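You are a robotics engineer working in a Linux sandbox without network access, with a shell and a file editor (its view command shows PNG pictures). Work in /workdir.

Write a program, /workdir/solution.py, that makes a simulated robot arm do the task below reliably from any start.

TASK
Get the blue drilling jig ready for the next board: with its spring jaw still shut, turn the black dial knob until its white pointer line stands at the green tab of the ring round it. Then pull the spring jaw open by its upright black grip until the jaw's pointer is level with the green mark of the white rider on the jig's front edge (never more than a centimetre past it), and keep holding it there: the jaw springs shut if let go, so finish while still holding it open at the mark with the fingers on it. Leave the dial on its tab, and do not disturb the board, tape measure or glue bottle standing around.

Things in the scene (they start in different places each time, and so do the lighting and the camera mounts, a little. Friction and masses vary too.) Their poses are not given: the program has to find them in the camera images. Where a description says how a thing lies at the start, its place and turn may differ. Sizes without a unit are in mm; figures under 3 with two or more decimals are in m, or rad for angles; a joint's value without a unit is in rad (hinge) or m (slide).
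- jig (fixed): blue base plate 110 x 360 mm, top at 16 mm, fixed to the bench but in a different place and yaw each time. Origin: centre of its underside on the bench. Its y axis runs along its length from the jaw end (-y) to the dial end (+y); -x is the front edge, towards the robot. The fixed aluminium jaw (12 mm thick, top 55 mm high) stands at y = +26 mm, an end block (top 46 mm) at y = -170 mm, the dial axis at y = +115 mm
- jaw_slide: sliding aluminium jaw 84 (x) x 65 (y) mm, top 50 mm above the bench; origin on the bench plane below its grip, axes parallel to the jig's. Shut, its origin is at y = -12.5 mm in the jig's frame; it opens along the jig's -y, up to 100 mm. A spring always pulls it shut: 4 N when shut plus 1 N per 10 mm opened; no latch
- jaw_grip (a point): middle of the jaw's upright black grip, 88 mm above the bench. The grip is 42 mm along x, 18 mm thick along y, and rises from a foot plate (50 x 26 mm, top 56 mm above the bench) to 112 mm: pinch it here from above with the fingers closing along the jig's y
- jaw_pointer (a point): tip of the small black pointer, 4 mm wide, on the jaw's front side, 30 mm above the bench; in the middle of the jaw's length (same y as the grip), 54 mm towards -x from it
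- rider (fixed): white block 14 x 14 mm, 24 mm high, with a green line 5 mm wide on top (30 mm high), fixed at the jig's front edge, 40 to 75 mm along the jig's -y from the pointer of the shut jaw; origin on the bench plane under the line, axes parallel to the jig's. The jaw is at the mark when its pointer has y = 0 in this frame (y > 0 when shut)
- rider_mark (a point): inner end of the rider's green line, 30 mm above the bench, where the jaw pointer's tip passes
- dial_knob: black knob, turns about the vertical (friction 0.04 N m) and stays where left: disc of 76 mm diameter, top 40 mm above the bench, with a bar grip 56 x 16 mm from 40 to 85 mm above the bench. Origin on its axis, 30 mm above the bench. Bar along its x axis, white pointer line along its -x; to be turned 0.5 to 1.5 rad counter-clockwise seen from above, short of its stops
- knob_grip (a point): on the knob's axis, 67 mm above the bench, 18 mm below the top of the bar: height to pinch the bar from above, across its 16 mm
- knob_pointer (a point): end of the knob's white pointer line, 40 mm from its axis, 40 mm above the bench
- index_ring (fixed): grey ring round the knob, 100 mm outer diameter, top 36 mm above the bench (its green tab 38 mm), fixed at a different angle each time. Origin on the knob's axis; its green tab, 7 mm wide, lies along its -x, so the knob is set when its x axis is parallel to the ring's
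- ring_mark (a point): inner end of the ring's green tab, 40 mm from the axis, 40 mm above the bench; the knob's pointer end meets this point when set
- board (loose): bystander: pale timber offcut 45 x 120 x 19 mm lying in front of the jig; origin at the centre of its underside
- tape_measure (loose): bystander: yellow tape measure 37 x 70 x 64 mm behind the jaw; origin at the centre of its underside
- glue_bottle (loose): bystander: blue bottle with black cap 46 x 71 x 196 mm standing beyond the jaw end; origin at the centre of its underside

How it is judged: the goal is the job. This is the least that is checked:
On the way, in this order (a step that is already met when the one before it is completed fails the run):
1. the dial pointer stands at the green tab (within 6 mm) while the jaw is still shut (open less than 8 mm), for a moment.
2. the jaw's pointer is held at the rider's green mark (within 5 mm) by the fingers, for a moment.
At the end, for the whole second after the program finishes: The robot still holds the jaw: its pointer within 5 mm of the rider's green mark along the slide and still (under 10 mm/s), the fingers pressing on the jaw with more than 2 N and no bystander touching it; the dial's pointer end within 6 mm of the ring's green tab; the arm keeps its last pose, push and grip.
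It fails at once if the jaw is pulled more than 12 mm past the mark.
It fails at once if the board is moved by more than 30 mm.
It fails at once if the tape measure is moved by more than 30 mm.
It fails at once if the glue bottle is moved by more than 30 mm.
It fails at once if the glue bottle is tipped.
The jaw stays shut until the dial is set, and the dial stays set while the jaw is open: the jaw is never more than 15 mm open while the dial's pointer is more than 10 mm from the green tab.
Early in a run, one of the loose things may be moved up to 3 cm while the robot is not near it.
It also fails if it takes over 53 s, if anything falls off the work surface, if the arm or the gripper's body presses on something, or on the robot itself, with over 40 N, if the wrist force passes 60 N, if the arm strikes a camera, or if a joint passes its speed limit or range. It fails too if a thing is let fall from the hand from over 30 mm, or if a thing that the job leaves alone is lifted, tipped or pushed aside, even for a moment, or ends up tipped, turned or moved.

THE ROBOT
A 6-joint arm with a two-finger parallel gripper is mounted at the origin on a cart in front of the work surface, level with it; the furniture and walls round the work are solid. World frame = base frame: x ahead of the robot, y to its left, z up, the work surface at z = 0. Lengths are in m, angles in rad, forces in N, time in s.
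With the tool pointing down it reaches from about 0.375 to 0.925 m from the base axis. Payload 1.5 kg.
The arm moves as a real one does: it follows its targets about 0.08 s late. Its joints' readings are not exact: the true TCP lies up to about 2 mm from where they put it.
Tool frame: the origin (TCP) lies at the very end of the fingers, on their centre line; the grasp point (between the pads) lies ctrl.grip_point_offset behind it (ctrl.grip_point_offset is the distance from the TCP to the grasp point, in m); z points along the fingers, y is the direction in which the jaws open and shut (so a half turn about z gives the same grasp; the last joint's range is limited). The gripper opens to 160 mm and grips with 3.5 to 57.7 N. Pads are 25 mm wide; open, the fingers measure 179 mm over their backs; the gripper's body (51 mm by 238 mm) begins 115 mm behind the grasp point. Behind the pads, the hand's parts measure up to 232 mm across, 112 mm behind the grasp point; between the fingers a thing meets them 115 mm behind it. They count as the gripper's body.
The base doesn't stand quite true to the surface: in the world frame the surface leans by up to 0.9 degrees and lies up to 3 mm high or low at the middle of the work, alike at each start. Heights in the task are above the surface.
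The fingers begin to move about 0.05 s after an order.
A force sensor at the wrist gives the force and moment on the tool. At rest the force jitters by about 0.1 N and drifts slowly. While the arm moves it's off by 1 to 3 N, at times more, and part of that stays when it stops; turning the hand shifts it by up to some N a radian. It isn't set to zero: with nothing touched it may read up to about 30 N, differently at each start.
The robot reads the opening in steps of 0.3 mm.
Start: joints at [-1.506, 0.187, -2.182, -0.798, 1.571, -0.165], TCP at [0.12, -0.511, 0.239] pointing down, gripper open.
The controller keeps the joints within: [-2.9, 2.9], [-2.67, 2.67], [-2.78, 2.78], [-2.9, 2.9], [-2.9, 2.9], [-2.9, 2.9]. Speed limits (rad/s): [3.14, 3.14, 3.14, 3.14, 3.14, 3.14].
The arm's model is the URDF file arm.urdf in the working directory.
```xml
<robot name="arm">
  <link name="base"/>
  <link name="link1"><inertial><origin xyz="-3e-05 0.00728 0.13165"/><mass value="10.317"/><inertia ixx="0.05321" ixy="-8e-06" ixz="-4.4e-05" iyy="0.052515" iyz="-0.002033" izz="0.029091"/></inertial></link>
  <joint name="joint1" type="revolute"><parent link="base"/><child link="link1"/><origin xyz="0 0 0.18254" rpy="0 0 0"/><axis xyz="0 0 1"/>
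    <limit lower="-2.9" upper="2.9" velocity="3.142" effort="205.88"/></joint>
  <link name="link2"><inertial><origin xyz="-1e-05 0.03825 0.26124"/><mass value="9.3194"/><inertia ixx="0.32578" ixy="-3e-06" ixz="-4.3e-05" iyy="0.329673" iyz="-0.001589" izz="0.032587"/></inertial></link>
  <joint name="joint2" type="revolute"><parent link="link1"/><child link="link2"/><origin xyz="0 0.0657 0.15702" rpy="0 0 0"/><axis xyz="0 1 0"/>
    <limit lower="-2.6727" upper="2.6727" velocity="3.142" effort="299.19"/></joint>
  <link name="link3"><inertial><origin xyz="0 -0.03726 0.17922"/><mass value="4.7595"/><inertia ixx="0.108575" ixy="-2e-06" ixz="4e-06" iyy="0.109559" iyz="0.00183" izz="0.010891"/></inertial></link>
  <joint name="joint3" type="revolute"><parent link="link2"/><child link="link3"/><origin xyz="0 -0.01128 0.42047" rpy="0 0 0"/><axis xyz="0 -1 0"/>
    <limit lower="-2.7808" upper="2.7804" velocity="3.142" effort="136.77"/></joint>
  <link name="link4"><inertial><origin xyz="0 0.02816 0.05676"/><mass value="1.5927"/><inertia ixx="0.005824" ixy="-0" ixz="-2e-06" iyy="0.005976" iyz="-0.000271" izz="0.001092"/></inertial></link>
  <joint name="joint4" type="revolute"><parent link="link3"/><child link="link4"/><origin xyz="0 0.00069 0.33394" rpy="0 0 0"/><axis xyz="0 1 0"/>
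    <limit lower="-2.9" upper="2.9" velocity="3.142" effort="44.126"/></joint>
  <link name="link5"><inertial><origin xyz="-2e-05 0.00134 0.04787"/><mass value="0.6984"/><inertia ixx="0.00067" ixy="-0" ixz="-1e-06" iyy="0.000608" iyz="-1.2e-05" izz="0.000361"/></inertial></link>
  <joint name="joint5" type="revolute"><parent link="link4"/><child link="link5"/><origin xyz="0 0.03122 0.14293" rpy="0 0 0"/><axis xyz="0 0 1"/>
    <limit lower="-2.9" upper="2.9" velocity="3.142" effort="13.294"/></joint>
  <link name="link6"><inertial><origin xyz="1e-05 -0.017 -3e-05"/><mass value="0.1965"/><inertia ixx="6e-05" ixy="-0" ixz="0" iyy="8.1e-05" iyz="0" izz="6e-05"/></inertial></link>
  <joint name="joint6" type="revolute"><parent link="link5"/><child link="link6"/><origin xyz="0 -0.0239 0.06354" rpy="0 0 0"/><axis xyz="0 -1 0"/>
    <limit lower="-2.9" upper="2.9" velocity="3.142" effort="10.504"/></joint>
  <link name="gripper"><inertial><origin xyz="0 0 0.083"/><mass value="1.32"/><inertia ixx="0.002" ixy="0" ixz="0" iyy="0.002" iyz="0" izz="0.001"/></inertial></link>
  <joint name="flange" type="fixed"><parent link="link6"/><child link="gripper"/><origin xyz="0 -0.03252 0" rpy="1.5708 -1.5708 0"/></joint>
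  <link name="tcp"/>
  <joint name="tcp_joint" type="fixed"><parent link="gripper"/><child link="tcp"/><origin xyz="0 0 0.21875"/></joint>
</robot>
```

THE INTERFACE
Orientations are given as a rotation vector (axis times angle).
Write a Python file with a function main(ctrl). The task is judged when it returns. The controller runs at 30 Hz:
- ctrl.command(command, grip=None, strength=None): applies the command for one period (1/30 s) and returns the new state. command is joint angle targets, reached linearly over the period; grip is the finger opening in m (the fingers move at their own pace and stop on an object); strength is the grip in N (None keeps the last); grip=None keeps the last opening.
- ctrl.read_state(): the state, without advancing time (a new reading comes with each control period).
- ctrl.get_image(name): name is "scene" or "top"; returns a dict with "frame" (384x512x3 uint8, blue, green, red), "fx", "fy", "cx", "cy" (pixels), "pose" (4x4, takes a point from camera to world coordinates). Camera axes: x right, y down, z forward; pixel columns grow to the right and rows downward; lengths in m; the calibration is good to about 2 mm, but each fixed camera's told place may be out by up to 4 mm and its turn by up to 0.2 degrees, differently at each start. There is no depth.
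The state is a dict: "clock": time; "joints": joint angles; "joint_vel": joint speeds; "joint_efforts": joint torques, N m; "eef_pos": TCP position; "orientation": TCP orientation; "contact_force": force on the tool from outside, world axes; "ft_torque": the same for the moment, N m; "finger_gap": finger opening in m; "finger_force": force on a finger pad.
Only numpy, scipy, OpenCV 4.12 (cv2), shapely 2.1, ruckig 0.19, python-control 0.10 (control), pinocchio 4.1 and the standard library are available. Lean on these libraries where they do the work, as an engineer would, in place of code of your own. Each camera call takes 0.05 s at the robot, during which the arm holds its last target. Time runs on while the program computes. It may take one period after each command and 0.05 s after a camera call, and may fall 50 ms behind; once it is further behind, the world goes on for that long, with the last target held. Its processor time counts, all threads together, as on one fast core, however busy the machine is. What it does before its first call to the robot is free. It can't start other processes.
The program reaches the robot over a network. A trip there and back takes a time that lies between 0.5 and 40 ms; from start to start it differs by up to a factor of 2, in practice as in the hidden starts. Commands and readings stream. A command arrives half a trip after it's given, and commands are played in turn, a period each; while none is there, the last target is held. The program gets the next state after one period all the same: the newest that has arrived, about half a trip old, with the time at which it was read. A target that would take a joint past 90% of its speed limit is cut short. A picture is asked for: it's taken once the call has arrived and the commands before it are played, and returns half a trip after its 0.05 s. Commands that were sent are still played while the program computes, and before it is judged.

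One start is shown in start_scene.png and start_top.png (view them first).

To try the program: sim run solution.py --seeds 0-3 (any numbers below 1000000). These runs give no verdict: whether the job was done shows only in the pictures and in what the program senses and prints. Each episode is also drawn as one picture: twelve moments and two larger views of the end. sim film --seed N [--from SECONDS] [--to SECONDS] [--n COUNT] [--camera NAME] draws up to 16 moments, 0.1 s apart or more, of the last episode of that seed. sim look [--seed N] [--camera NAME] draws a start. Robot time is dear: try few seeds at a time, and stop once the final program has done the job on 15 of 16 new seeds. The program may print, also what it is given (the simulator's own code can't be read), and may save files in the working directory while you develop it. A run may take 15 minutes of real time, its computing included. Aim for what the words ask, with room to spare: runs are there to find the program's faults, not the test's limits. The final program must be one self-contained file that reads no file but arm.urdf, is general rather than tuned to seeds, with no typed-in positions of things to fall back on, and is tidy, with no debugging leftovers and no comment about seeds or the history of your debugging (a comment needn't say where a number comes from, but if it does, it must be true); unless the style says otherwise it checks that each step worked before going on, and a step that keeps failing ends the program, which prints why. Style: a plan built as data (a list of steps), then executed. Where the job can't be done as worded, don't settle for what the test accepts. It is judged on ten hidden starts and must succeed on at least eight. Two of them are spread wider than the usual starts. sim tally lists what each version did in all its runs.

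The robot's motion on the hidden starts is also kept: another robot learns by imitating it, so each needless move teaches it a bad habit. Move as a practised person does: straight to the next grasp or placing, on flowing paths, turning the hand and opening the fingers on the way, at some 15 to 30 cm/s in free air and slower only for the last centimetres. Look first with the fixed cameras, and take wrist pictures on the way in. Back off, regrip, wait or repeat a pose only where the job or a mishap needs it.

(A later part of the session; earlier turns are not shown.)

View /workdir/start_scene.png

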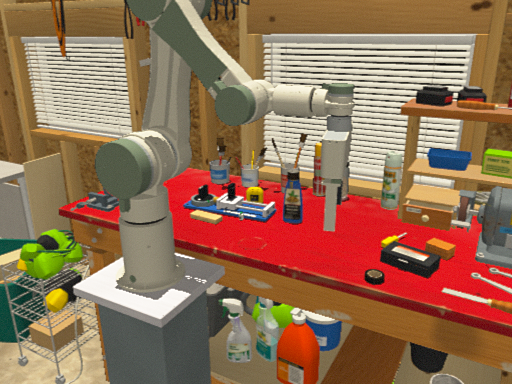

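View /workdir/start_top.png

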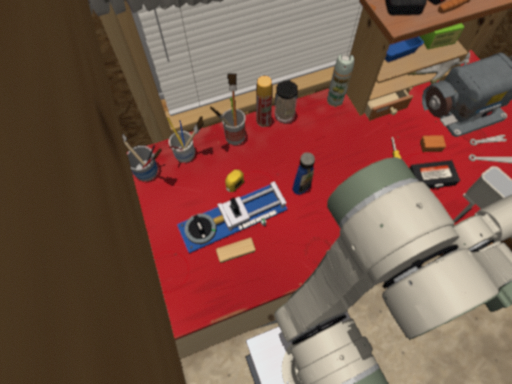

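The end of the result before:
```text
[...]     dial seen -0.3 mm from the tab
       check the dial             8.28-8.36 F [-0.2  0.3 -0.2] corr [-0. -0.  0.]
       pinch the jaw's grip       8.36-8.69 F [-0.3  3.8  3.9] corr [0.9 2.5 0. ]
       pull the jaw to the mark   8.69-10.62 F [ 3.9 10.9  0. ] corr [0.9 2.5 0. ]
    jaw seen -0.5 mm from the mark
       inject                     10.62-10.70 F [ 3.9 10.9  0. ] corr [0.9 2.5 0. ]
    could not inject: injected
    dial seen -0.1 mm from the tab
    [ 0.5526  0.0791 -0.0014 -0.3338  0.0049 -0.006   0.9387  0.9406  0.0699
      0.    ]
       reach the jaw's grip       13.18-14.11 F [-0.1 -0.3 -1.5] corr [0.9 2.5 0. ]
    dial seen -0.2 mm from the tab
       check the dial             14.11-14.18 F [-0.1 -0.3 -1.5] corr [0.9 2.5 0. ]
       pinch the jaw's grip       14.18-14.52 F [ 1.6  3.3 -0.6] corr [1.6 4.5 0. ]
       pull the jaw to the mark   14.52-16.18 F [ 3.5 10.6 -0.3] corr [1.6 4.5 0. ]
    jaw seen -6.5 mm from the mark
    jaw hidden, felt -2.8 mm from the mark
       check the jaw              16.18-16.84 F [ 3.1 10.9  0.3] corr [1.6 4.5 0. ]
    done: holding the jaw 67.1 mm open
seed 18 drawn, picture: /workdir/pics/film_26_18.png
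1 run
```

```bash
cd /workdir; awk 'length>100{print FILENAME": "FNR": "length}' solution.py; python -m pyflakes solution.py 2>/dev/null; sed -n '1,40p;135,175p;335,800p' solution.py
```

```text
solution.py: 547: 101
solution.py: 556: 101
solution.py: 735: 101
solution.py: 766: 101
"""Set the drilling jig's dial to its green tab, then pull the spring jaw to the rider and hold it.

The jig is found by fitting a rendered model of it to both fixed cameras. The plan is a list of
steps built from that fit. The pinch squares the knob's bar to the fingers and the pull starts from
where the shut jaw is felt, so neither depends on the cameras' error in the jig's place.
"""
from collections import deque
from dataclasses import dataclass

import cv2
import numpy as np
import pinocchio as pin
import ruckig
from scipy.interpolate import BSpline
from scipy.ndimage import white_tophat
from scipy.optimize import least_squares
from scipy.spatial.transform import Rotation

cv2.setNumThreads(1)

MM = 1e-3
PERIOD = 1 / 30
UP = np.array([0.0, 0.0, 1.0])

# The jig, in its own frame.
DIAL_Y = 115 * MM
JAW_SHUT_Y = -12.5 * MM
KNOB_GRIP = np.array([0, DIAL_Y, 67 * MM])
JAW_GRIP = np.array([0, JAW_SHUT_Y, 92 * MM])  # a little high: the palm stays above the bottle
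KNOB_TOP, KNOB_WIDTH = 85 * MM, 16 * MM
JAW_TOP, JAW_WIDTH = 112 * MM, 18 * MM
BOTTLE_TOP = 196 * MM


class StepFailed(Exception):
    """A step's check showed that it did not work."""


def rot_z(angle):
    c, s = np.cos(angle), np.sin(angle)
    jaw_back, jaw_face = jaw_y - 0.0325, jaw_y + 0.0325
    along = [(RING, DIAL_Y, 0, (0.064, 0.166)),
             (DIAL_KNOB, DIAL_Y, jig[KNOB], (0.064, 0.166)),
             (RING_TAB, DIAL_Y, jig[TAB], (0.064, 0.166)),
             (STUB, 0, 0, (0.032, 0.064)),
             (FIXED_JAW, 0, 0, (0.020, 0.032)),
             (RODS, 0, 0, (jaw_face, 0.020)),
             (SLIDING_JAW, jaw_y, 0, (jaw_back, jaw_face)),
             (RODS, 0, 0, (-0.162, jaw_back)),
             (END_BLOCK, 0, 0, (-0.177, -0.162))]
    along.sort(key=lambda item: -max(item[3][0] - eye_y, eye_y - item[3][1]))
    whole = (-0.180, 0.180)
    return [(PLATE, 0, 0, whole), *along, (RIDER_BLOCK, JAW_SHUT_Y - jig[RIDER], 0, whole)]


# ------------------------------------------------------------------ fitting it to pictures

LENS_BLUR = {"top": 1.0, "scene": 0.5}  # px
SUPERSAMPLE = 4
COLOUR_NOISE = 20.0
LEAN_WEIGHT = 10 / 0.004 ** 2  # holds the fitted lean near level
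PATCH_SIZE = (24, 16)  # px, about the size of the dial or the jaw in the scene camera
CLEAR_VIEW = {KNOB: 0.8, OPENING: 0.6}  # least likeness at which a part counts as seen


class View:
    """One camera's picture, and the model as that camera would see it."""

    def __init__(self, ctrl, name):
        self.ctrl, self.name = ctrl, name
        image = ctrl.get_image(name)
        self.frame = image["frame"].astype(np.float32)
        lens = np.array([[image["fx"], 0, image["cx"]], [0, image["fy"], image["cy"]], [0, 0, 1]])
        self.eye = image["pose"][:3, 3]
        self.projection = lens @ image["pose"][:3, :3].T
        self.blur = LENS_BLUR[name]
        self.shift = np.zeros(2)  # px by which the camera's calibration is out at the jig
        self.palette = PALETTE
        self.corner = self.size = self.mask = self.target = None
        self.softening = 0.0

        jig = np.zeros(len(NUDGE))
        jig[:2], jig[YAW] = (near + far) / 2, yaw
        view.frame_jig(jig)
        template = blue_and_white_map(view.render(jig), view.corner, jig[:2] - half * cell,
                                      (2 * half + 1,) * 2)
        dx, dy = (np.abs(rot_z(yaw)[:2, :2]) @ (0.065, 0.185) / cell).astype(int)
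        template = template[half - dy:half + dy + 1, half - dx:half + dx + 1]
        _, score, _, at = cv2.minMaxLoc(cv2.matchTemplate(bench, template, cv2.TM_CCOEFF_NORMED))
        jig[:2] = near + np.add(at, (dx, dy)) * cell
        found.append((score, jig))
    score, jig = max(found, key=lambda item: item[0])
    if score < 0.45:
        raise StepFailed(f"the jig was not found (best match {score:.2f})")
    return jig


def greenest(views, jig, values, points, name):
    """The one of `values` whose point on the jig is the greenest narrow spot along the row."""
    green = sum(white_tophat(view.greenness(to_world(jig, points)), size=31) for view in views)
    if green.max() < 20:
        raise StepFailed(f"the {name} is not to be seen")
    return values[green.argmax()]


def locate_jig(top, scene):
    """The jig's full state from both cameras."""
    views = [top, scene]
    jig = search_bench(top)
    for view in views:
        view.frame_jig(jig)
    for softening in (2, 1):
        jig = refine(views, jig, [YAW], softening, rounds=6)
    angles = np.arange(-np.pi, np.pi, 0.02)
    ring = [(-0.045 * np.cos(a), DIAL_Y - 0.045 * np.sin(a), 0.038) for a in angles]
    jig[TAB] = greenest(views, jig, angles, np.array(ring), "ring's green tab")
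    distances = np.arange(30, 90, 0.5) * MM
    edge = [(-0.060, JAW_SHUT_Y - d, 0.029) for d in distances]
    jig[RIDER] = greenest(views, jig, distances, np.array(edge), "rider's green mark")
    jig[KNOB] = scan(views, jig, KNOB, jig[TAB] - np.arange(0, 2.1, 0.15))
    for _ in range(2):
        jig = refine(views, triangulate(views, jig), [YAW, ROLL, PITCH, KNOB, TAB, RIDER])
    return triangulate(views, jig)


def measure(view, jig, entry, candidates, spot):
    """One moving part's state from a new picture, or None if the jig is hidden round `spot`."""
    jig = jig.copy()
    view.look_again()
    view.match_colours(jig, softening=0)
    jig[entry] = scan([view], jig, entry, candidates)
    jig = refine([view], jig, [entry], shifts=False)
    return jig[entry] if view.likeness(jig, spot) > CLEAR_VIEW[entry] else None


# ------------------------------------------------------------------ the arm

LAG_PERIODS = 4        # from choosing a target to reading it back as reached
FOLLOW_GAIN = 10.0     # 1/s, at which the target follows a held handle
TRIM_GAIN = 4.0        # 1/s, at which the arm's bending under the spring is made up
ADMITTANCE = 0.3 * MM  # m/s per N
FORCE_LIMIT = 35.0
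BUMP_LIMIT = 15.0
JOINT_LIMITS = np.array([2.9, 2.67, 2.78, 2.9, 2.9, 2.9]) - 0.02
OPEN_GAP = 46 * MM
CLOSING_STRENGTH = 10.0  # gentle, while one finger may meet the handle before the other
GRIP_STRENGTH = 25.0


def timing(distance, speed, acceleration):
    """Jerk-limited progress from 0 to `distance`, one value per period."""
    request = ruckig.InputParameter(1)
    request.target_position = [distance]
    request.max_velocity, request.max_acceleration = [speed], [acceleration]
    request.max_jerk = [6 * acceleration]
    motion = ruckig.Trajectory(1)
    ruckig.Ruckig(1).calculate(request, motion)
    times = np.arange(PERIOD, motion.duration + PERIOD, PERIOD)
    return [motion.at_time(min(t, motion.duration))[0][0] for t in times]


def periods(seconds):
    return range(round(seconds / PERIOD))


def at_height(point, z):
    return np.array([point[X], point[Y], z])


class Arm:
    """The hand, pointing down, steered by its grasp point `place` and the `yaw` of its x axis."""

    def __init__(self, ctrl, model):
        self.ctrl, self.model, self.data = ctrl, model, model.createData()
        self.tcp = model.getFrameId("tcp")
        self.state = ctrl.read_state()
        self.joints = np.array(self.state["joints"])
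        self.forces = deque([self.state["contact_force"]], maxlen=3)
        self.force_zero = self.forces[0]
        self.gap, self.strength = None, GRIP_STRENGTH
        self.yaw = 0.0
        self.place, self.yaw = self.measured_place, self.measured_yaw
        self.lean = self.measured_rotation @ self.upright.T  # fades out as the hand sets off

    @property
    def upright(self):
        return rot_z(self.yaw) @ np.diag([1.0, -1.0, -1.0])

    @property
    def closing_axis(self):
        return rot_z(self.yaw)[:, 1]

    @property
    def measured_rotation(self):
        return pin.exp3(np.array(self.state["orientation"]))

    @property
    def measured_place(self):
        return self.state["eef_pos"] - self.ctrl.grip_point_offset * self.measured_rotation[:, 2]

    @property
    def measured_yaw(self):
        x_axis = rot_z(-self.yaw) @ self.measured_rotation[:, 0]
        return self.yaw + np.arctan2(x_axis[Y], x_axis[X])

    @property
    def force(self):
        return np.median(self.forces, axis=0) - self.force_zero

    def tare(self):
        self.force_zero = np.median(self.forces, axis=0)

    def holds(self, width):
        """Whether the fingers press squarely on something of this width."""
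        return (self.state["finger_force"] > GRIP_STRENGTH / 2
                and abs(self.state["finger_gap"] - width) < 1.5 * MM)

    def solve_joints(self):
        rotation = self.lean @ self.upright
        goal = pin.SE3(rotation, self.place + self.ctrl.grip_point_offset * rotation[:, 2])
        joints = self.joints
        for _ in range(10):
            pin.framesForwardKinematics(self.model, self.data, joints)
            error = pin.log6(self.data.oMf[self.tcp].actInv(goal)).vector
            if np.linalg.norm(error) < 1e-6 and np.all(np.abs(joints) < JOINT_LIMITS):
                return joints
            jacobian = pin.computeFrameJacobian(self.model, self.data, joints, self.tcp)
            joints = joints + np.linalg.solve(jacobian, error)
        raise StepFailed("the hand's target is out of reach")

    def tick(self, force_limit=FORCE_LIMIT):
        """Send the present target for one period, and stop at too great a force."""
        self.lean = pin.exp3(0.93 * pin.log3(self.lean))
        self.joints = self.solve_joints()
        self.state = self.ctrl.command(self.joints, self.gap, self.strength)
        self.forces.append(self.state["contact_force"])
        if np.linalg.norm(self.force) > force_limit:
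            raise StepFailed(f"the hand met a force of over {force_limit:.0f} N")

    def give_way(self):
        """Let the target follow the hand to where a held handle draws it."""
        self.place = self.place + FOLLOW_GAIN * PERIOD * (self.measured_place - self.place)

    def ease_across(self, axis):
        """Yield to the part of the wrist force that lies across an axis."""
        self.place = self.place + ADMITTANCE * PERIOD * (self.force - (self.force @ axis) * axis)

    def glide(self, points, yaw, speed, turn_between=(0.0, 1.0), force_limit=BUMP_LIMIT):
        """Follow the spline with these control points, turning over a share of its length."""
        control = np.array([self.place, *points])
        degree = min(3, len(points))
        knots = np.r_[[0] * degree, np.linspace(0, 1, len(control) - degree + 1), [1] * degree]
        path = BSpline(knots, control, degree)
        samples = np.linspace(0, 1, 500)
        arc = np.r_[0, np.cumsum(np.linalg.norm(np.diff(path(samples), axis=0), axis=1))]
        start_yaw = self.yaw
        for distance in timing(arc[-1], speed, 0.6):
            share = np.interp(distance / arc[-1], turn_between, (0, 1))
            self.place = path(np.interp(distance, arc, samples))
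            self.yaw = start_yaw + (yaw - start_yaw) * share ** 2 * (3 - 2 * share)
            self.tick(force_limit)

    def rise(self, height):
        self.glide([self.place + height * UP], self.yaw, 0.2, force_limit=np.inf)


# ------------------------------------------------------------------ the steps

DIAL_RADIUS = 40 * MM
DIAL_TOLERANCE = 6 * MM
JAW_TOLERANCE = 3 * MM


@dataclass
class Job:
    """What the steps share."""
    arm: Arm
    scene: View                          # the camera that the working arm leaves a view
    jig: np.ndarray                      # the jig's state as last known
    correction: np.ndarray               # where the hand felt the jig, less where it was seen
    jaw_shut_place: np.ndarray = None    # the hand's place while it held the jaw shut

    @property
    def opening_axis(self):
        return -jig_rotation(self.jig)[:, 1]

    def dial_error(self):
        """How far the pointer is from the tab: as seen, or if hidden, as the hand left it."""
        angles = self.jig[TAB] + np.arange(-1.8, 0.7, 0.15)
        seen = measure(self.scene, self.jig, KNOB, angles, np.array([0, DIAL_Y, 45 * MM]))
        if seen is not None:
            self.jig[KNOB] = seen
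        error = DIAL_RADIUS * (self.jig[KNOB] - self.jig[TAB])
        print(f"dial {'hidden, felt' if seen is None else 'seen'} {error / MM:+.1f} mm from the tab")
        return error

    def jaw_error(self):
        """How far the jaw is past the mark: as seen, or if hidden, as the hand feels it."""
        felt = self.jig[OPENING]
        spot = np.array([0, JAW_SHUT_Y - felt, 35 * MM])
        seen = measure(self.scene, self.jig, OPENING, felt + np.arange(-16, 17, 4) * MM, spot)
        error = (felt if seen is None else seen) - self.jig[RIDER]
        print(f"jaw {'hidden, felt' if seen is None else 'seen'} {error / MM:+.1f} mm from the mark")
        return error

    def slide_jaw(self, opening):
        """Move the held jaw by the joints' readings, making up what the arm gives to the spring."""
        arm, axis = self.arm, self.opening_axis

        def felt_opening():
            return (arm.measured_place - self.jaw_shut_place) @ axis

        start = felt_opening()
        stroke = [start + progress for progress in timing(opening - start, 0.10, 0.3)]
        sent = deque([start] * LAG_PERIODS, maxlen=LAG_PERIODS)
        for target in stroke + [opening for _ in periods(1.5)]:
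            trim = TRIM_GAIN * PERIOD * (sent[0] - felt_opening())
            arm.place = arm.place + (target - sent[-1] + trim) * axis
            sent.append(target)
            arm.ease_across(axis)
            arm.tick()
            self.jig[OPENING] = max(felt_opening(), 0.0)
            if not arm.holds(JAW_WIDTH):
                raise StepFailed("the jaw's grip slipped from the fingers")
            if np.isclose(sent[0], opening) and abs(felt_opening() - opening) < 0.7 * MM:
                return
        raise StepFailed("the jaw did not follow the hand")


@dataclass
class Reach:
    """Bring the open fingers down round a handle on one flowing path."""
    name: str
    goal: np.ndarray
    yaw: float
    rise: list      # heights of the path's control points over where the hand is,
    via: list       # its control points on the way,
    descend: list   # and their heights over the goal
    speed: float
    turn_between: tuple

    def run(self, job):
        arm, goal = job.arm, self.goal + job.correction
        arm.gap = OPEN_GAP
        arm.tare()
        points = ([at_height(arm.place, z) for z in self.rise] + self.via
                  + [at_height(goal, z) for z in self.descend] + [goal])
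        arm.glide(points, self.yaw, self.speed, self.turn_between)
        if np.linalg.norm(arm.measured_place - goal) > 10 * MM:
            raise StepFailed("the hand did not arrive")


@dataclass
class Pinch:
    """Close on a handle, and note how far off the fingers' middle it stood."""
    name: str
    width: float

    def run(self, job):
        arm, aimed, held = job.arm, job.arm.place, 0
        arm.gap, arm.strength = 0.0, CLOSING_STRENGTH
        for _ in periods(1.5):
            arm.tick()
            if arm.state["finger_gap"] > OPEN_GAP - 5 * MM:
                arm.tare()
            if arm.state["finger_force"] > 1.0:
                arm.give_way()
                if arm.state["finger_gap"] < self.width + 4 * MM:
                    arm.strength = GRIP_STRENGTH
            held = held + 1 if arm.holds(self.width) else 0
            if held == 2:
                offset = (arm.measured_place - aimed) @ arm.closing_axis
                job.correction = job.correction + offset * arm.closing_axis
                return
        raise StepFailed(f"the fingers stopped at {arm.state['finger_gap'] / MM:.1f} mm")


@dataclass
class Turn:
    """Turn the held knob until the hand, and so the bar, has this yaw."""
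    name: str
    yaw: float

    def run(self, job):
        arm, start = job.arm, job.arm.yaw
        sweep = timing(self.yaw - start, 1.2, 3.0)
        for angle in sweep + [self.yaw - start for _ in periods(1.0)]:
            arm.yaw = start + angle
            arm.give_way()
            arm.tick()
            job.jig[KNOB] = job.jig[TAB] + arm.measured_yaw - self.yaw
            if not arm.holds(KNOB_WIDTH):
                raise StepFailed("the knob's bar twisted in the fingers")
            if abs(arm.measured_yaw - self.yaw) < 0.005:
                return
        raise StepFailed("the knob did not turn all the way")


@dataclass
class Release:
    """Open the fingers until they are clear of the handle."""
    name: str

    def run(self, job):
        arm = job.arm
        arm.gap, arm.strength = OPEN_GAP, GRIP_STRENGTH
        for _ in periods(1.0):
            arm.tick(force_limit=np.inf)
            if arm.state["finger_gap"] > JAW_WIDTH + 8 * MM:
                return
        raise StepFailed("the fingers did not open")


@dataclass
class CheckDial:
    """See that the pointer has stayed at the tab before the jaw is touched."""
    name: str

    def run(self, job):
        if abs(job.dial_error()) > DIAL_TOLERANCE:
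            raise StepFailed("the pointer is off the tab")


@dataclass
class Pull:
    """Draw the held jaw open, measured from where its own stop carries the spring."""
    name: str
    opening: float

    def run(self, job):
        arm, axis = job.arm, job.opening_axis
        for _ in periods(1.5):
            if -arm.force @ axis < 2.0:
                break
            arm.place = arm.place - 10 * MM * PERIOD * axis
            arm.tick()
        else:
            raise StepFailed("the jaw would not settle on its stop")
        job.jaw_shut_place = arm.measured_place
        job.slide_jaw(self.opening)


@dataclass
class CheckJaw:
    """See that the jaw is held at the mark, and close half of any clear miss at a time."""
    name: str

    def run(self, job):
        for _ in range(3):
            error = job.jaw_error()
            if abs(error) < JAW_TOLERANCE:
                return
            job.slide_jaw(job.jig[OPENING] - np.clip(error / 2, -4 * MM, 4 * MM))
        raise StepFailed("the jaw's pointer is off the mark")


# ------------------------------------------------------------------ the plan

ATTEMPTS = 3
SEATING = 1.5 * MM  # the jaw's grip is aimed at this much towards shut, so the pinch can't open it


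def build_plan(jig, hand, dial_is_set):
    """The steps from the hand's present place to the jaw held at the mark."""
    knob = to_world(jig, KNOB_GRIP)
    grip = to_world(jig, JAW_GRIP + (0, SEATING, 0))
    bar_yaw = jig[YAW] - np.pi * round((jig[KNOB] + jig[TAB]) / (2 * np.pi))
    over_knob = jig[Z] + KNOB_TOP + 0.03
    over_grip = jig[Z] + JAW_TOP + 0.02
    over_handles = jig[Z] + JAW_TOP + 0.05

    via = []
    if np.linalg.norm((hand - knob)[:2]) > 0.25:
        # From afar: swing round the base, above the glue bottle, and sink only over the jig.
        cruise = jig[Z] + BOTTLE_TOP + 0.07
        middle = at_height(hand + knob, 0)
        middle *= min(np.linalg.norm(hand[:2]), np.linalg.norm(knob[:2])) / np.linalg.norm(middle)
        via = [at_height(middle, cruise), at_height(0.75 * knob + 0.25 * middle, cruise)]

    set_dial = [
        Reach("reach the knob", knob, bar_yaw + jig[KNOB], rise=[], via=via,
              descend=[over_handles, over_knob], speed=0.28 if via else 0.15, turn_between=(0, 0.7)),
        Pinch("pinch the knob", KNOB_WIDTH),
        Turn("turn the knob to the tab", bar_yaw + jig[TAB]),
        Release("let go of the knob"),
    ]
    open_jaw = [
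        Reach("reach the jaw's grip", grip, jig[YAW],
              rise=[] if dial_is_set else [over_knob, over_handles], via=[],
              descend=[over_handles, over_grip], speed=0.18, turn_between=(0.15, 0.9)),
        CheckDial("check the dial"),
        Pinch("pinch the jaw's grip", JAW_WIDTH),
        Pull("pull the jaw to the mark", jig[RIDER]),
        CheckJaw("check the jaw"),
    ]
    return open_jaw if dial_is_set else set_dial + open_jaw


def survey(arm):
    """Find the jig. If the hand hides some of it, lift the hand and look once more."""
    for last_try in (False, True):
        top, scene = View(arm.ctrl, "top"), View(arm.ctrl, "scene")
        try:
            return Job(arm, scene, locate_jig(top, scene), correction=np.zeros(3))
        except StepFailed as failure:
            if last_try:
                raise
            print(f"looking again: {failure}")
            arm.rise(0.12)


def back_off(job):
    """After a failed step: ease the jaw shut if it is held, let go and lift clear of the handles."""
    arm = job.arm
    if job.jig[OPENING] > 2 * MM and arm.holds(JAW_WIDTH):
        job.slide_jaw(1 * MM)
    job.jig[OPENING] = 0.0
    arm.place, arm.yaw = arm.measured_place, arm.measured_yaw
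    Release("let go").run(job)
    arm.rise(max(job.jig[Z] + JAW_TOP + 0.06 - arm.place[Z], 0.02))


def execute(plan, job):
    """Run the steps in turn; returns why one failed, or None."""
    for step in plan:
        try:
            step.run(job)
        except StepFailed as failure:
            return f"could not {step.name}: {failure}"
    return None


def main(ctrl):
    model = pin.buildModelFromUrdf("arm.urdf")
    try:
        job = survey(Arm(ctrl, model))
        for attempt in range(ATTEMPTS):
            dial_is_set = attempt > 0 and abs(job.dial_error()) < DIAL_TOLERANCE / 2
            failure = execute(build_plan(job.jig, job.arm.place, dial_is_set), job)
            if failure is None:
                print(f"done: holding the jaw {job.jig[OPENING] / MM:.1f} mm open")
                return
            print(failure)
            back_off(job)
        print(f"stopped: a step failed in each of {ATTEMPTS} attempts")
    except StepFailed as failure:
        print(f"stopped: {failure}")
```

```bash
cd /workdir; python - <<'E'
s=open('solution.py').read()
def rep(a,b):
    global s
    assert s.count(a)==1,a
    s=s.replace(a,b)
rep('''        print(f"dial {'hidden, felt' if seen is None else 'seen'} {error / MM:+.1f} mm from the tab")''','''        source = "felt" if seen is None else "seen"
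        print(f"dial: {error / MM:+.1f} mm from the tab ({source})")''')
rep('''        print(f"jaw {'hidden, felt' if seen is None else 'seen'} {error / MM:+.1f} mm from the mark")''','''        source = "felt" if seen is None else "seen"
        print(f"jaw: {error / MM:+.1f} mm from the mark ({source})")''')
rep('''speed=0.28 if via else 0.15, turn_between''','''speed=0.28 if via else 0.15,
              turn_between''')
rep("let go and lift clear of the handles.","let go and lift clear.")
rep("# the camera that the working arm leaves a view","# the camera whose view the working arm leaves free")
rep('f"could not {step.name}: {failure}"','f"step \'{step.name}\' failed: {failure}"')
open('solution.py','w').write(s)
E
sim run solution.py --seeds 100-107
```

```text
seed 100: ran (11.32 s, 0.26 s of it while the program computed)
  peaks (forces smoothed over 0.04 s; joint_speed as a share of its limit): {'wrist_N': 28.72, 'joint_speed': 0.39}
  printed:
    dial: +0.1 mm from the tab (seen)
    jaw: -0.4 mm from the mark (seen)
    done: holding the jaw 67.0 mm open
seed 101: ran (11.27 s, 0.25 s of it while the program computed)
  peaks (forces smoothed over 0.04 s; joint_speed as a share of its limit): {'wrist_N': 11.49, 'joint_speed': 0.39}
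  printed:
    dial: -1.7 mm from the tab (seen)
    jaw: -0.5 mm from the mark (seen)
    done: holding the jaw 66.6 mm open
seed 102: ran (11.62 s, 0.28 s of it while the program computed)
  peaks (forces smoothed over 0.04 s; joint_speed as a share of its limit): {'wrist_N': 13.85, 'joint_speed': 0.38}
  printed:
    dial: -0.9 mm from the tab (seen)
    jaw: -0.6 mm from the mark (seen)
    done: holding the jaw 65.7 mm open
seed 103: ran (11.27 s, 0.27 s of it while the program computed)
  peaks (forces smoothed over 0.04 s; joint_speed as a share of its limit): {'wrist_N': 12.75, 'joint_speed': 0.38}
  printed:
    dial: -1.0 mm from the tab (seen)
    jaw: -1.1 mm from the mark (seen)
    done: holding the jaw 59.5 mm open
seed 104: ran (11.06 s, 0.23 s of it while the program computed)
  peaks (forces smoothed over 0.04 s; joint_speed as a share of its limit): {'wrist_N': 15.9, 'joint_speed': 0.38}
  printed:
    dial: +0.8 mm from the tab (seen)
    jaw: -0.9 mm from the mark (seen)
    done: holding the jaw 44.6 mm open
seed 105: ran (11.17 s, 0.29 s of it while the program computed)
  peaks (forces smoothed over 0.04 s; joint_speed as a share of its limit): {'wrist_N': 11.3, 'joint_speed': 0.38}
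  printed:
    dial: -1.0 mm from the tab (seen)
    jaw: -0.3 mm from the mark (seen)
    done: holding the jaw 64.0 mm open
seed 106: ran (11.76 s, 0.27 s of it while the program computed)
  peaks (forces smoothed over 0.04 s; joint_speed as a share of its limit): {'wrist_N': 14.55, 'joint_speed': 0.38}
  printed:
    dial: -0.7 mm from the tab (seen)
    jaw: +0.9 mm from the mark (seen)
    done: holding the jaw 73.5 mm open
seed 107: ran (11.12 s, 0.26 s of it while the program computed)
  peaks (forces smoothed over 0.04 s; joint_speed as a share of its limit): {'wrist_N': 11.5, 'joint_speed': 0.42}
  printed:
    dial: -0.6 mm from the tab (seen)
    jaw: +0.8 mm from the mark (seen)
    done: holding the jaw 46.6 mm open
seed 100 drawn, picture: /workdir/pics/film_34_100.png
seed 101 drawn, picture: /workdir/pics/film_34_101.png
seed 102 drawn, picture: /workdir/pics/film_34_102.png
seed 103 drawn, picture: /workdir/pics/film_34_103.png
seed 104 drawn, picture: /workdir/pics/film_34_104.png
seed 105 drawn, picture: /workdir/pics/film_34_105.png
seed 106 drawn, picture: /workdir/pics/film_34_106.png
seed 107 drawn, picture: /workdir/pics/film_34_107.png
8 run
```

View /workdir/pics/film_34_100.png

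```bash
cd /workdir; sim run solution.py --seeds 108-115; sim tally
```

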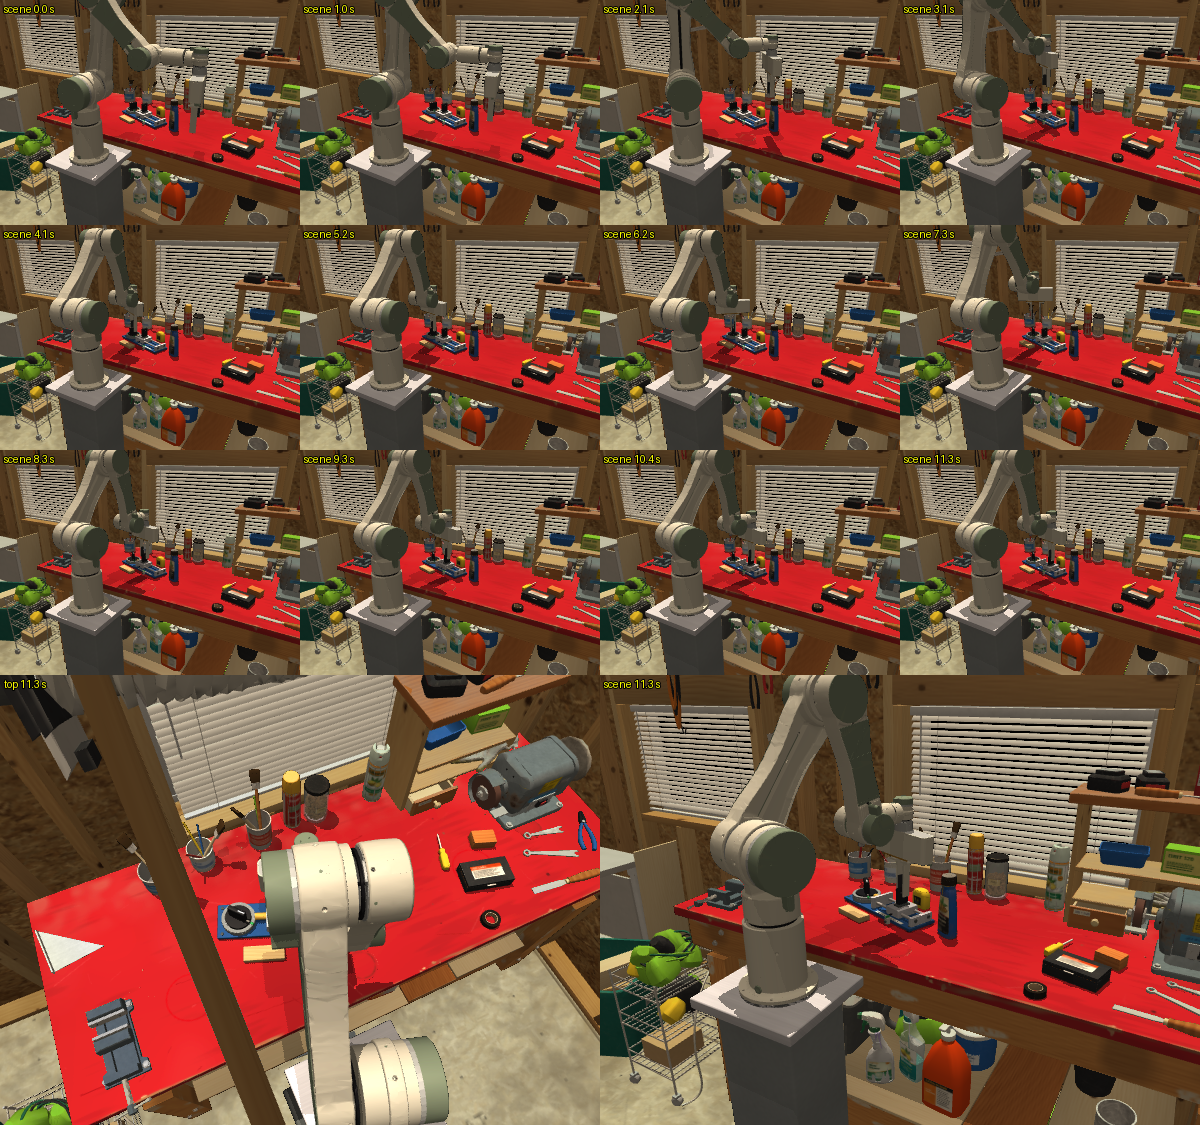

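```text
seed 108: ran (10.97 s, 0.24 s of it while the program computed)
  peaks (forces smoothed over 0.04 s; joint_speed as a share of its limit): {'wrist_N': 14.31, 'joint_speed': 0.39}
  printed:
    dial: -1.5 mm from the tab (seen)
    jaw: +0.2 mm from the mark (seen)
    done: holding the jaw 53.2 mm open
seed 109: ran (11.27 s, 0.28 s of it while the program computed)
  peaks (forces smoothed over 0.04 s; joint_speed as a share of its limit): {'wrist_N': 15.96, 'joint_speed': 0.38}
  printed:
    dial: -1.1 mm from the tab (seen)
    jaw: +0.0 mm from the mark (seen)
    done: holding the jaw 40.6 mm open
seed 110: ran (11.03 s, 0.29 s of it while the program computed)
  peaks (forces smoothed over 0.04 s; joint_speed as a share of its limit): {'wrist_N': 22.41, 'joint_speed': 0.39}
  printed:
    dial: -1.6 mm from the tab (seen)
    jaw: -1.2 mm from the mark (seen)
    done: holding the jaw 59.2 mm open
seed 111: ran (11.12 s, 0.29 s of it while the program computed)
  peaks (forces smoothed over 0.04 s; joint_speed as a share of its limit): {'wrist_N': 11.91, 'joint_speed': 0.39}
  printed:
    dial: -0.9 mm from the tab (seen)
    jaw: -0.6 mm from the mark (seen)
    done: holding the jaw 66.0 mm open
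seed 112: ran (10.82 s, 0.25 s of it while the program computed)
  peaks (forces smoothed over 0.04 s; joint_speed as a share of its limit): {'wrist_N': 10.42, 'joint_speed': 0.38}
  printed:
    dial: +0.7 mm from the tab (seen)
    jaw: -0.4 mm from the mark (seen)
    done: holding the jaw 49.3 mm open
seed 113: ran (10.51 s, 0.23 s of it while the program computed)
  peaks (forces smoothed over 0.04 s; joint_speed as a share of its limit): {'wrist_N': 12.75, 'joint_speed': 0.38}
  printed:
    dial: -1.0 mm from the tab (seen)
    jaw: -1.0 mm from the mark (seen)
    done: holding the jaw 49.5 mm open
seed 114: ran (10.81 s, 0.34 s of it while the program computed)
  peaks (forces smoothed over 0.04 s; joint_speed as a share of its limit): {'wrist_N': 28.98, 'joint_speed': 0.39}
  printed:
    dial: -1.6 mm from the tab (seen)
    jaw: -1.3 mm from the mark (seen)
    done: holding the jaw 70.4 mm open
seed 115: ran (11.14 s, 0.28 s of it while the program computed)
  peaks (forces smoothed over 0.04 s; joint_speed as a share of its limit): {'wrist_N': 13.33, 'joint_speed': 0.38}
  printed:
    dial: -0.9 mm from the tab (seen)
    jaw: -0.2 mm from the mark (seen)
    done: holding the jaw 60.1 mm open
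seed 108 drawn, picture: /workdir/pics/film_42_108.png
seed 109 drawn, picture: /workdir/pics/film_42_109.png
seed 110 drawn, picture: /workdir/pics/film_42_110.png
seed 111 drawn, picture: /workdir/pics/film_42_111.png
seed 112 drawn, picture: /workdir/pics/film_42_112.png
seed 113 drawn, picture: /workdir/pics/film_42_113.png
seed 114 drawn, picture: /workdir/pics/film_42_114.png
seed 115 drawn, picture: /workdir/pics/film_42_115.png
8 run
version 1, dev/grab.py: 2 runs, on seeds 0-1; peak wrist force 0 N, highest fall 0 mm, largest shift of a thing to be left alone 0 mm
version 2, dev/grab.py: 9 runs, on seeds 3,6,8,10-11,13-15,17; peak wrist force 0 N, highest fall 0 mm, largest shift of a thing to be left alone 0 mm
version 3, dev/probe.py: 1 runs, on seeds 0; peak wrist force 13 N, highest fall 0 mm, largest shift of a thing to be left alone 0 mm
version 4, dev/wrap.py: 12 runs, on seeds 1,3,8,10-11,13-15,17; peak wrist force 33 N, highest fall 0 mm, largest shift of a thing to be left alone 0 mm
version 5, dev/fault1.py: 1 runs, on seeds 6; peak wrist force 16 N, highest fall 0 mm, largest shift of a thing to be left alone 0 mm
version 6, dev/fault2.py: 1 runs, on seeds 18; peak wrist force 11 N, highest fall 0 mm, largest shift of a thing to be left alone 0 mm
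version 7, solution.py as it stands: 16 runs, on seeds 100-115; peak wrist force 29 N, highest fall 0 mm, largest shift of a thing to be left alone 0 mm
```

```bash
cd /workdir; python - <<'E'
import cv2,glob,numpy as np
out=[]
for s in range(100,116):
    im=cv2.imread(glob.glob(f'pics/film_*_{s}.png')[0]); r=[]
    for x0,(ya,yb,xa,xb),(w,h,dx) in((0,(880,990,150,330),(44,56,8)),(600,(895,945,220,335),(110,56,0))):
        p=im[ya:yb,x0+xa:x0+xb].astype(int); v,u=np.nonzero(p[...,0]>p[...,2]+40)
        cu,cv=int(np.median(u))+x0+xa+dx,int(np.median(v))+ya-(8 if x0 else 2)
        r.append(cv2.resize(im[cv-h//2:cv+h//2,cu-w//2:cu+w//2],None,fx=4.2,fy=4.2,interpolation=cv2.INTER_CUBIC))
    out.append(np.hstack(r))
out+= [out[0]*0]*2
cv2.imwrite('dev/v.png',np.vstack([np.hstack(out[i:i+3]) for i in range(0,18,3)]))
E
rm -rf __pycache__
```

View /workdir/dev/v.png

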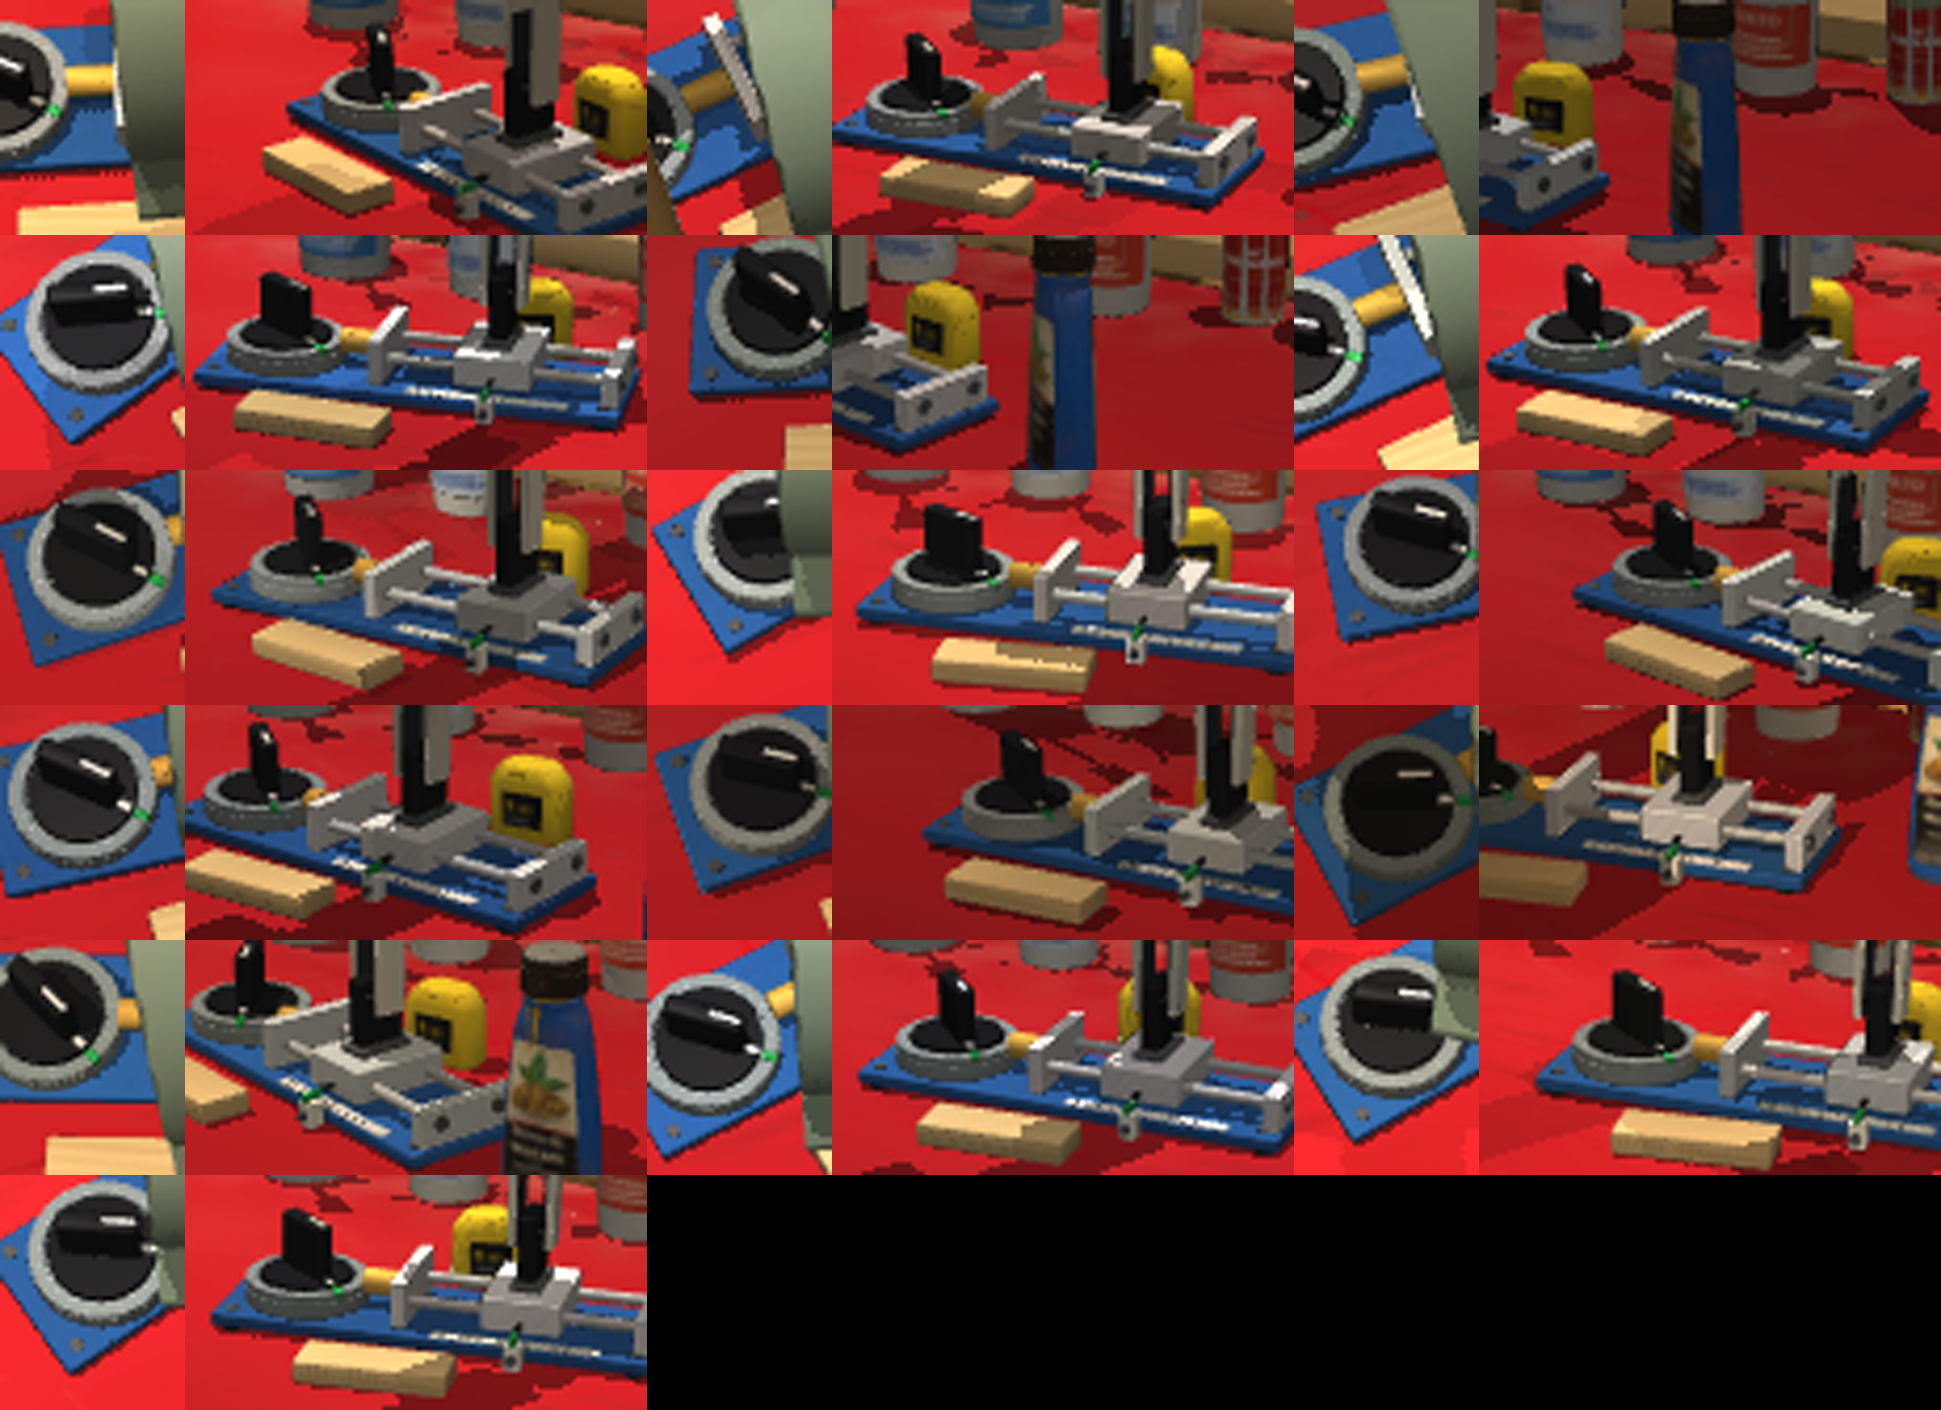

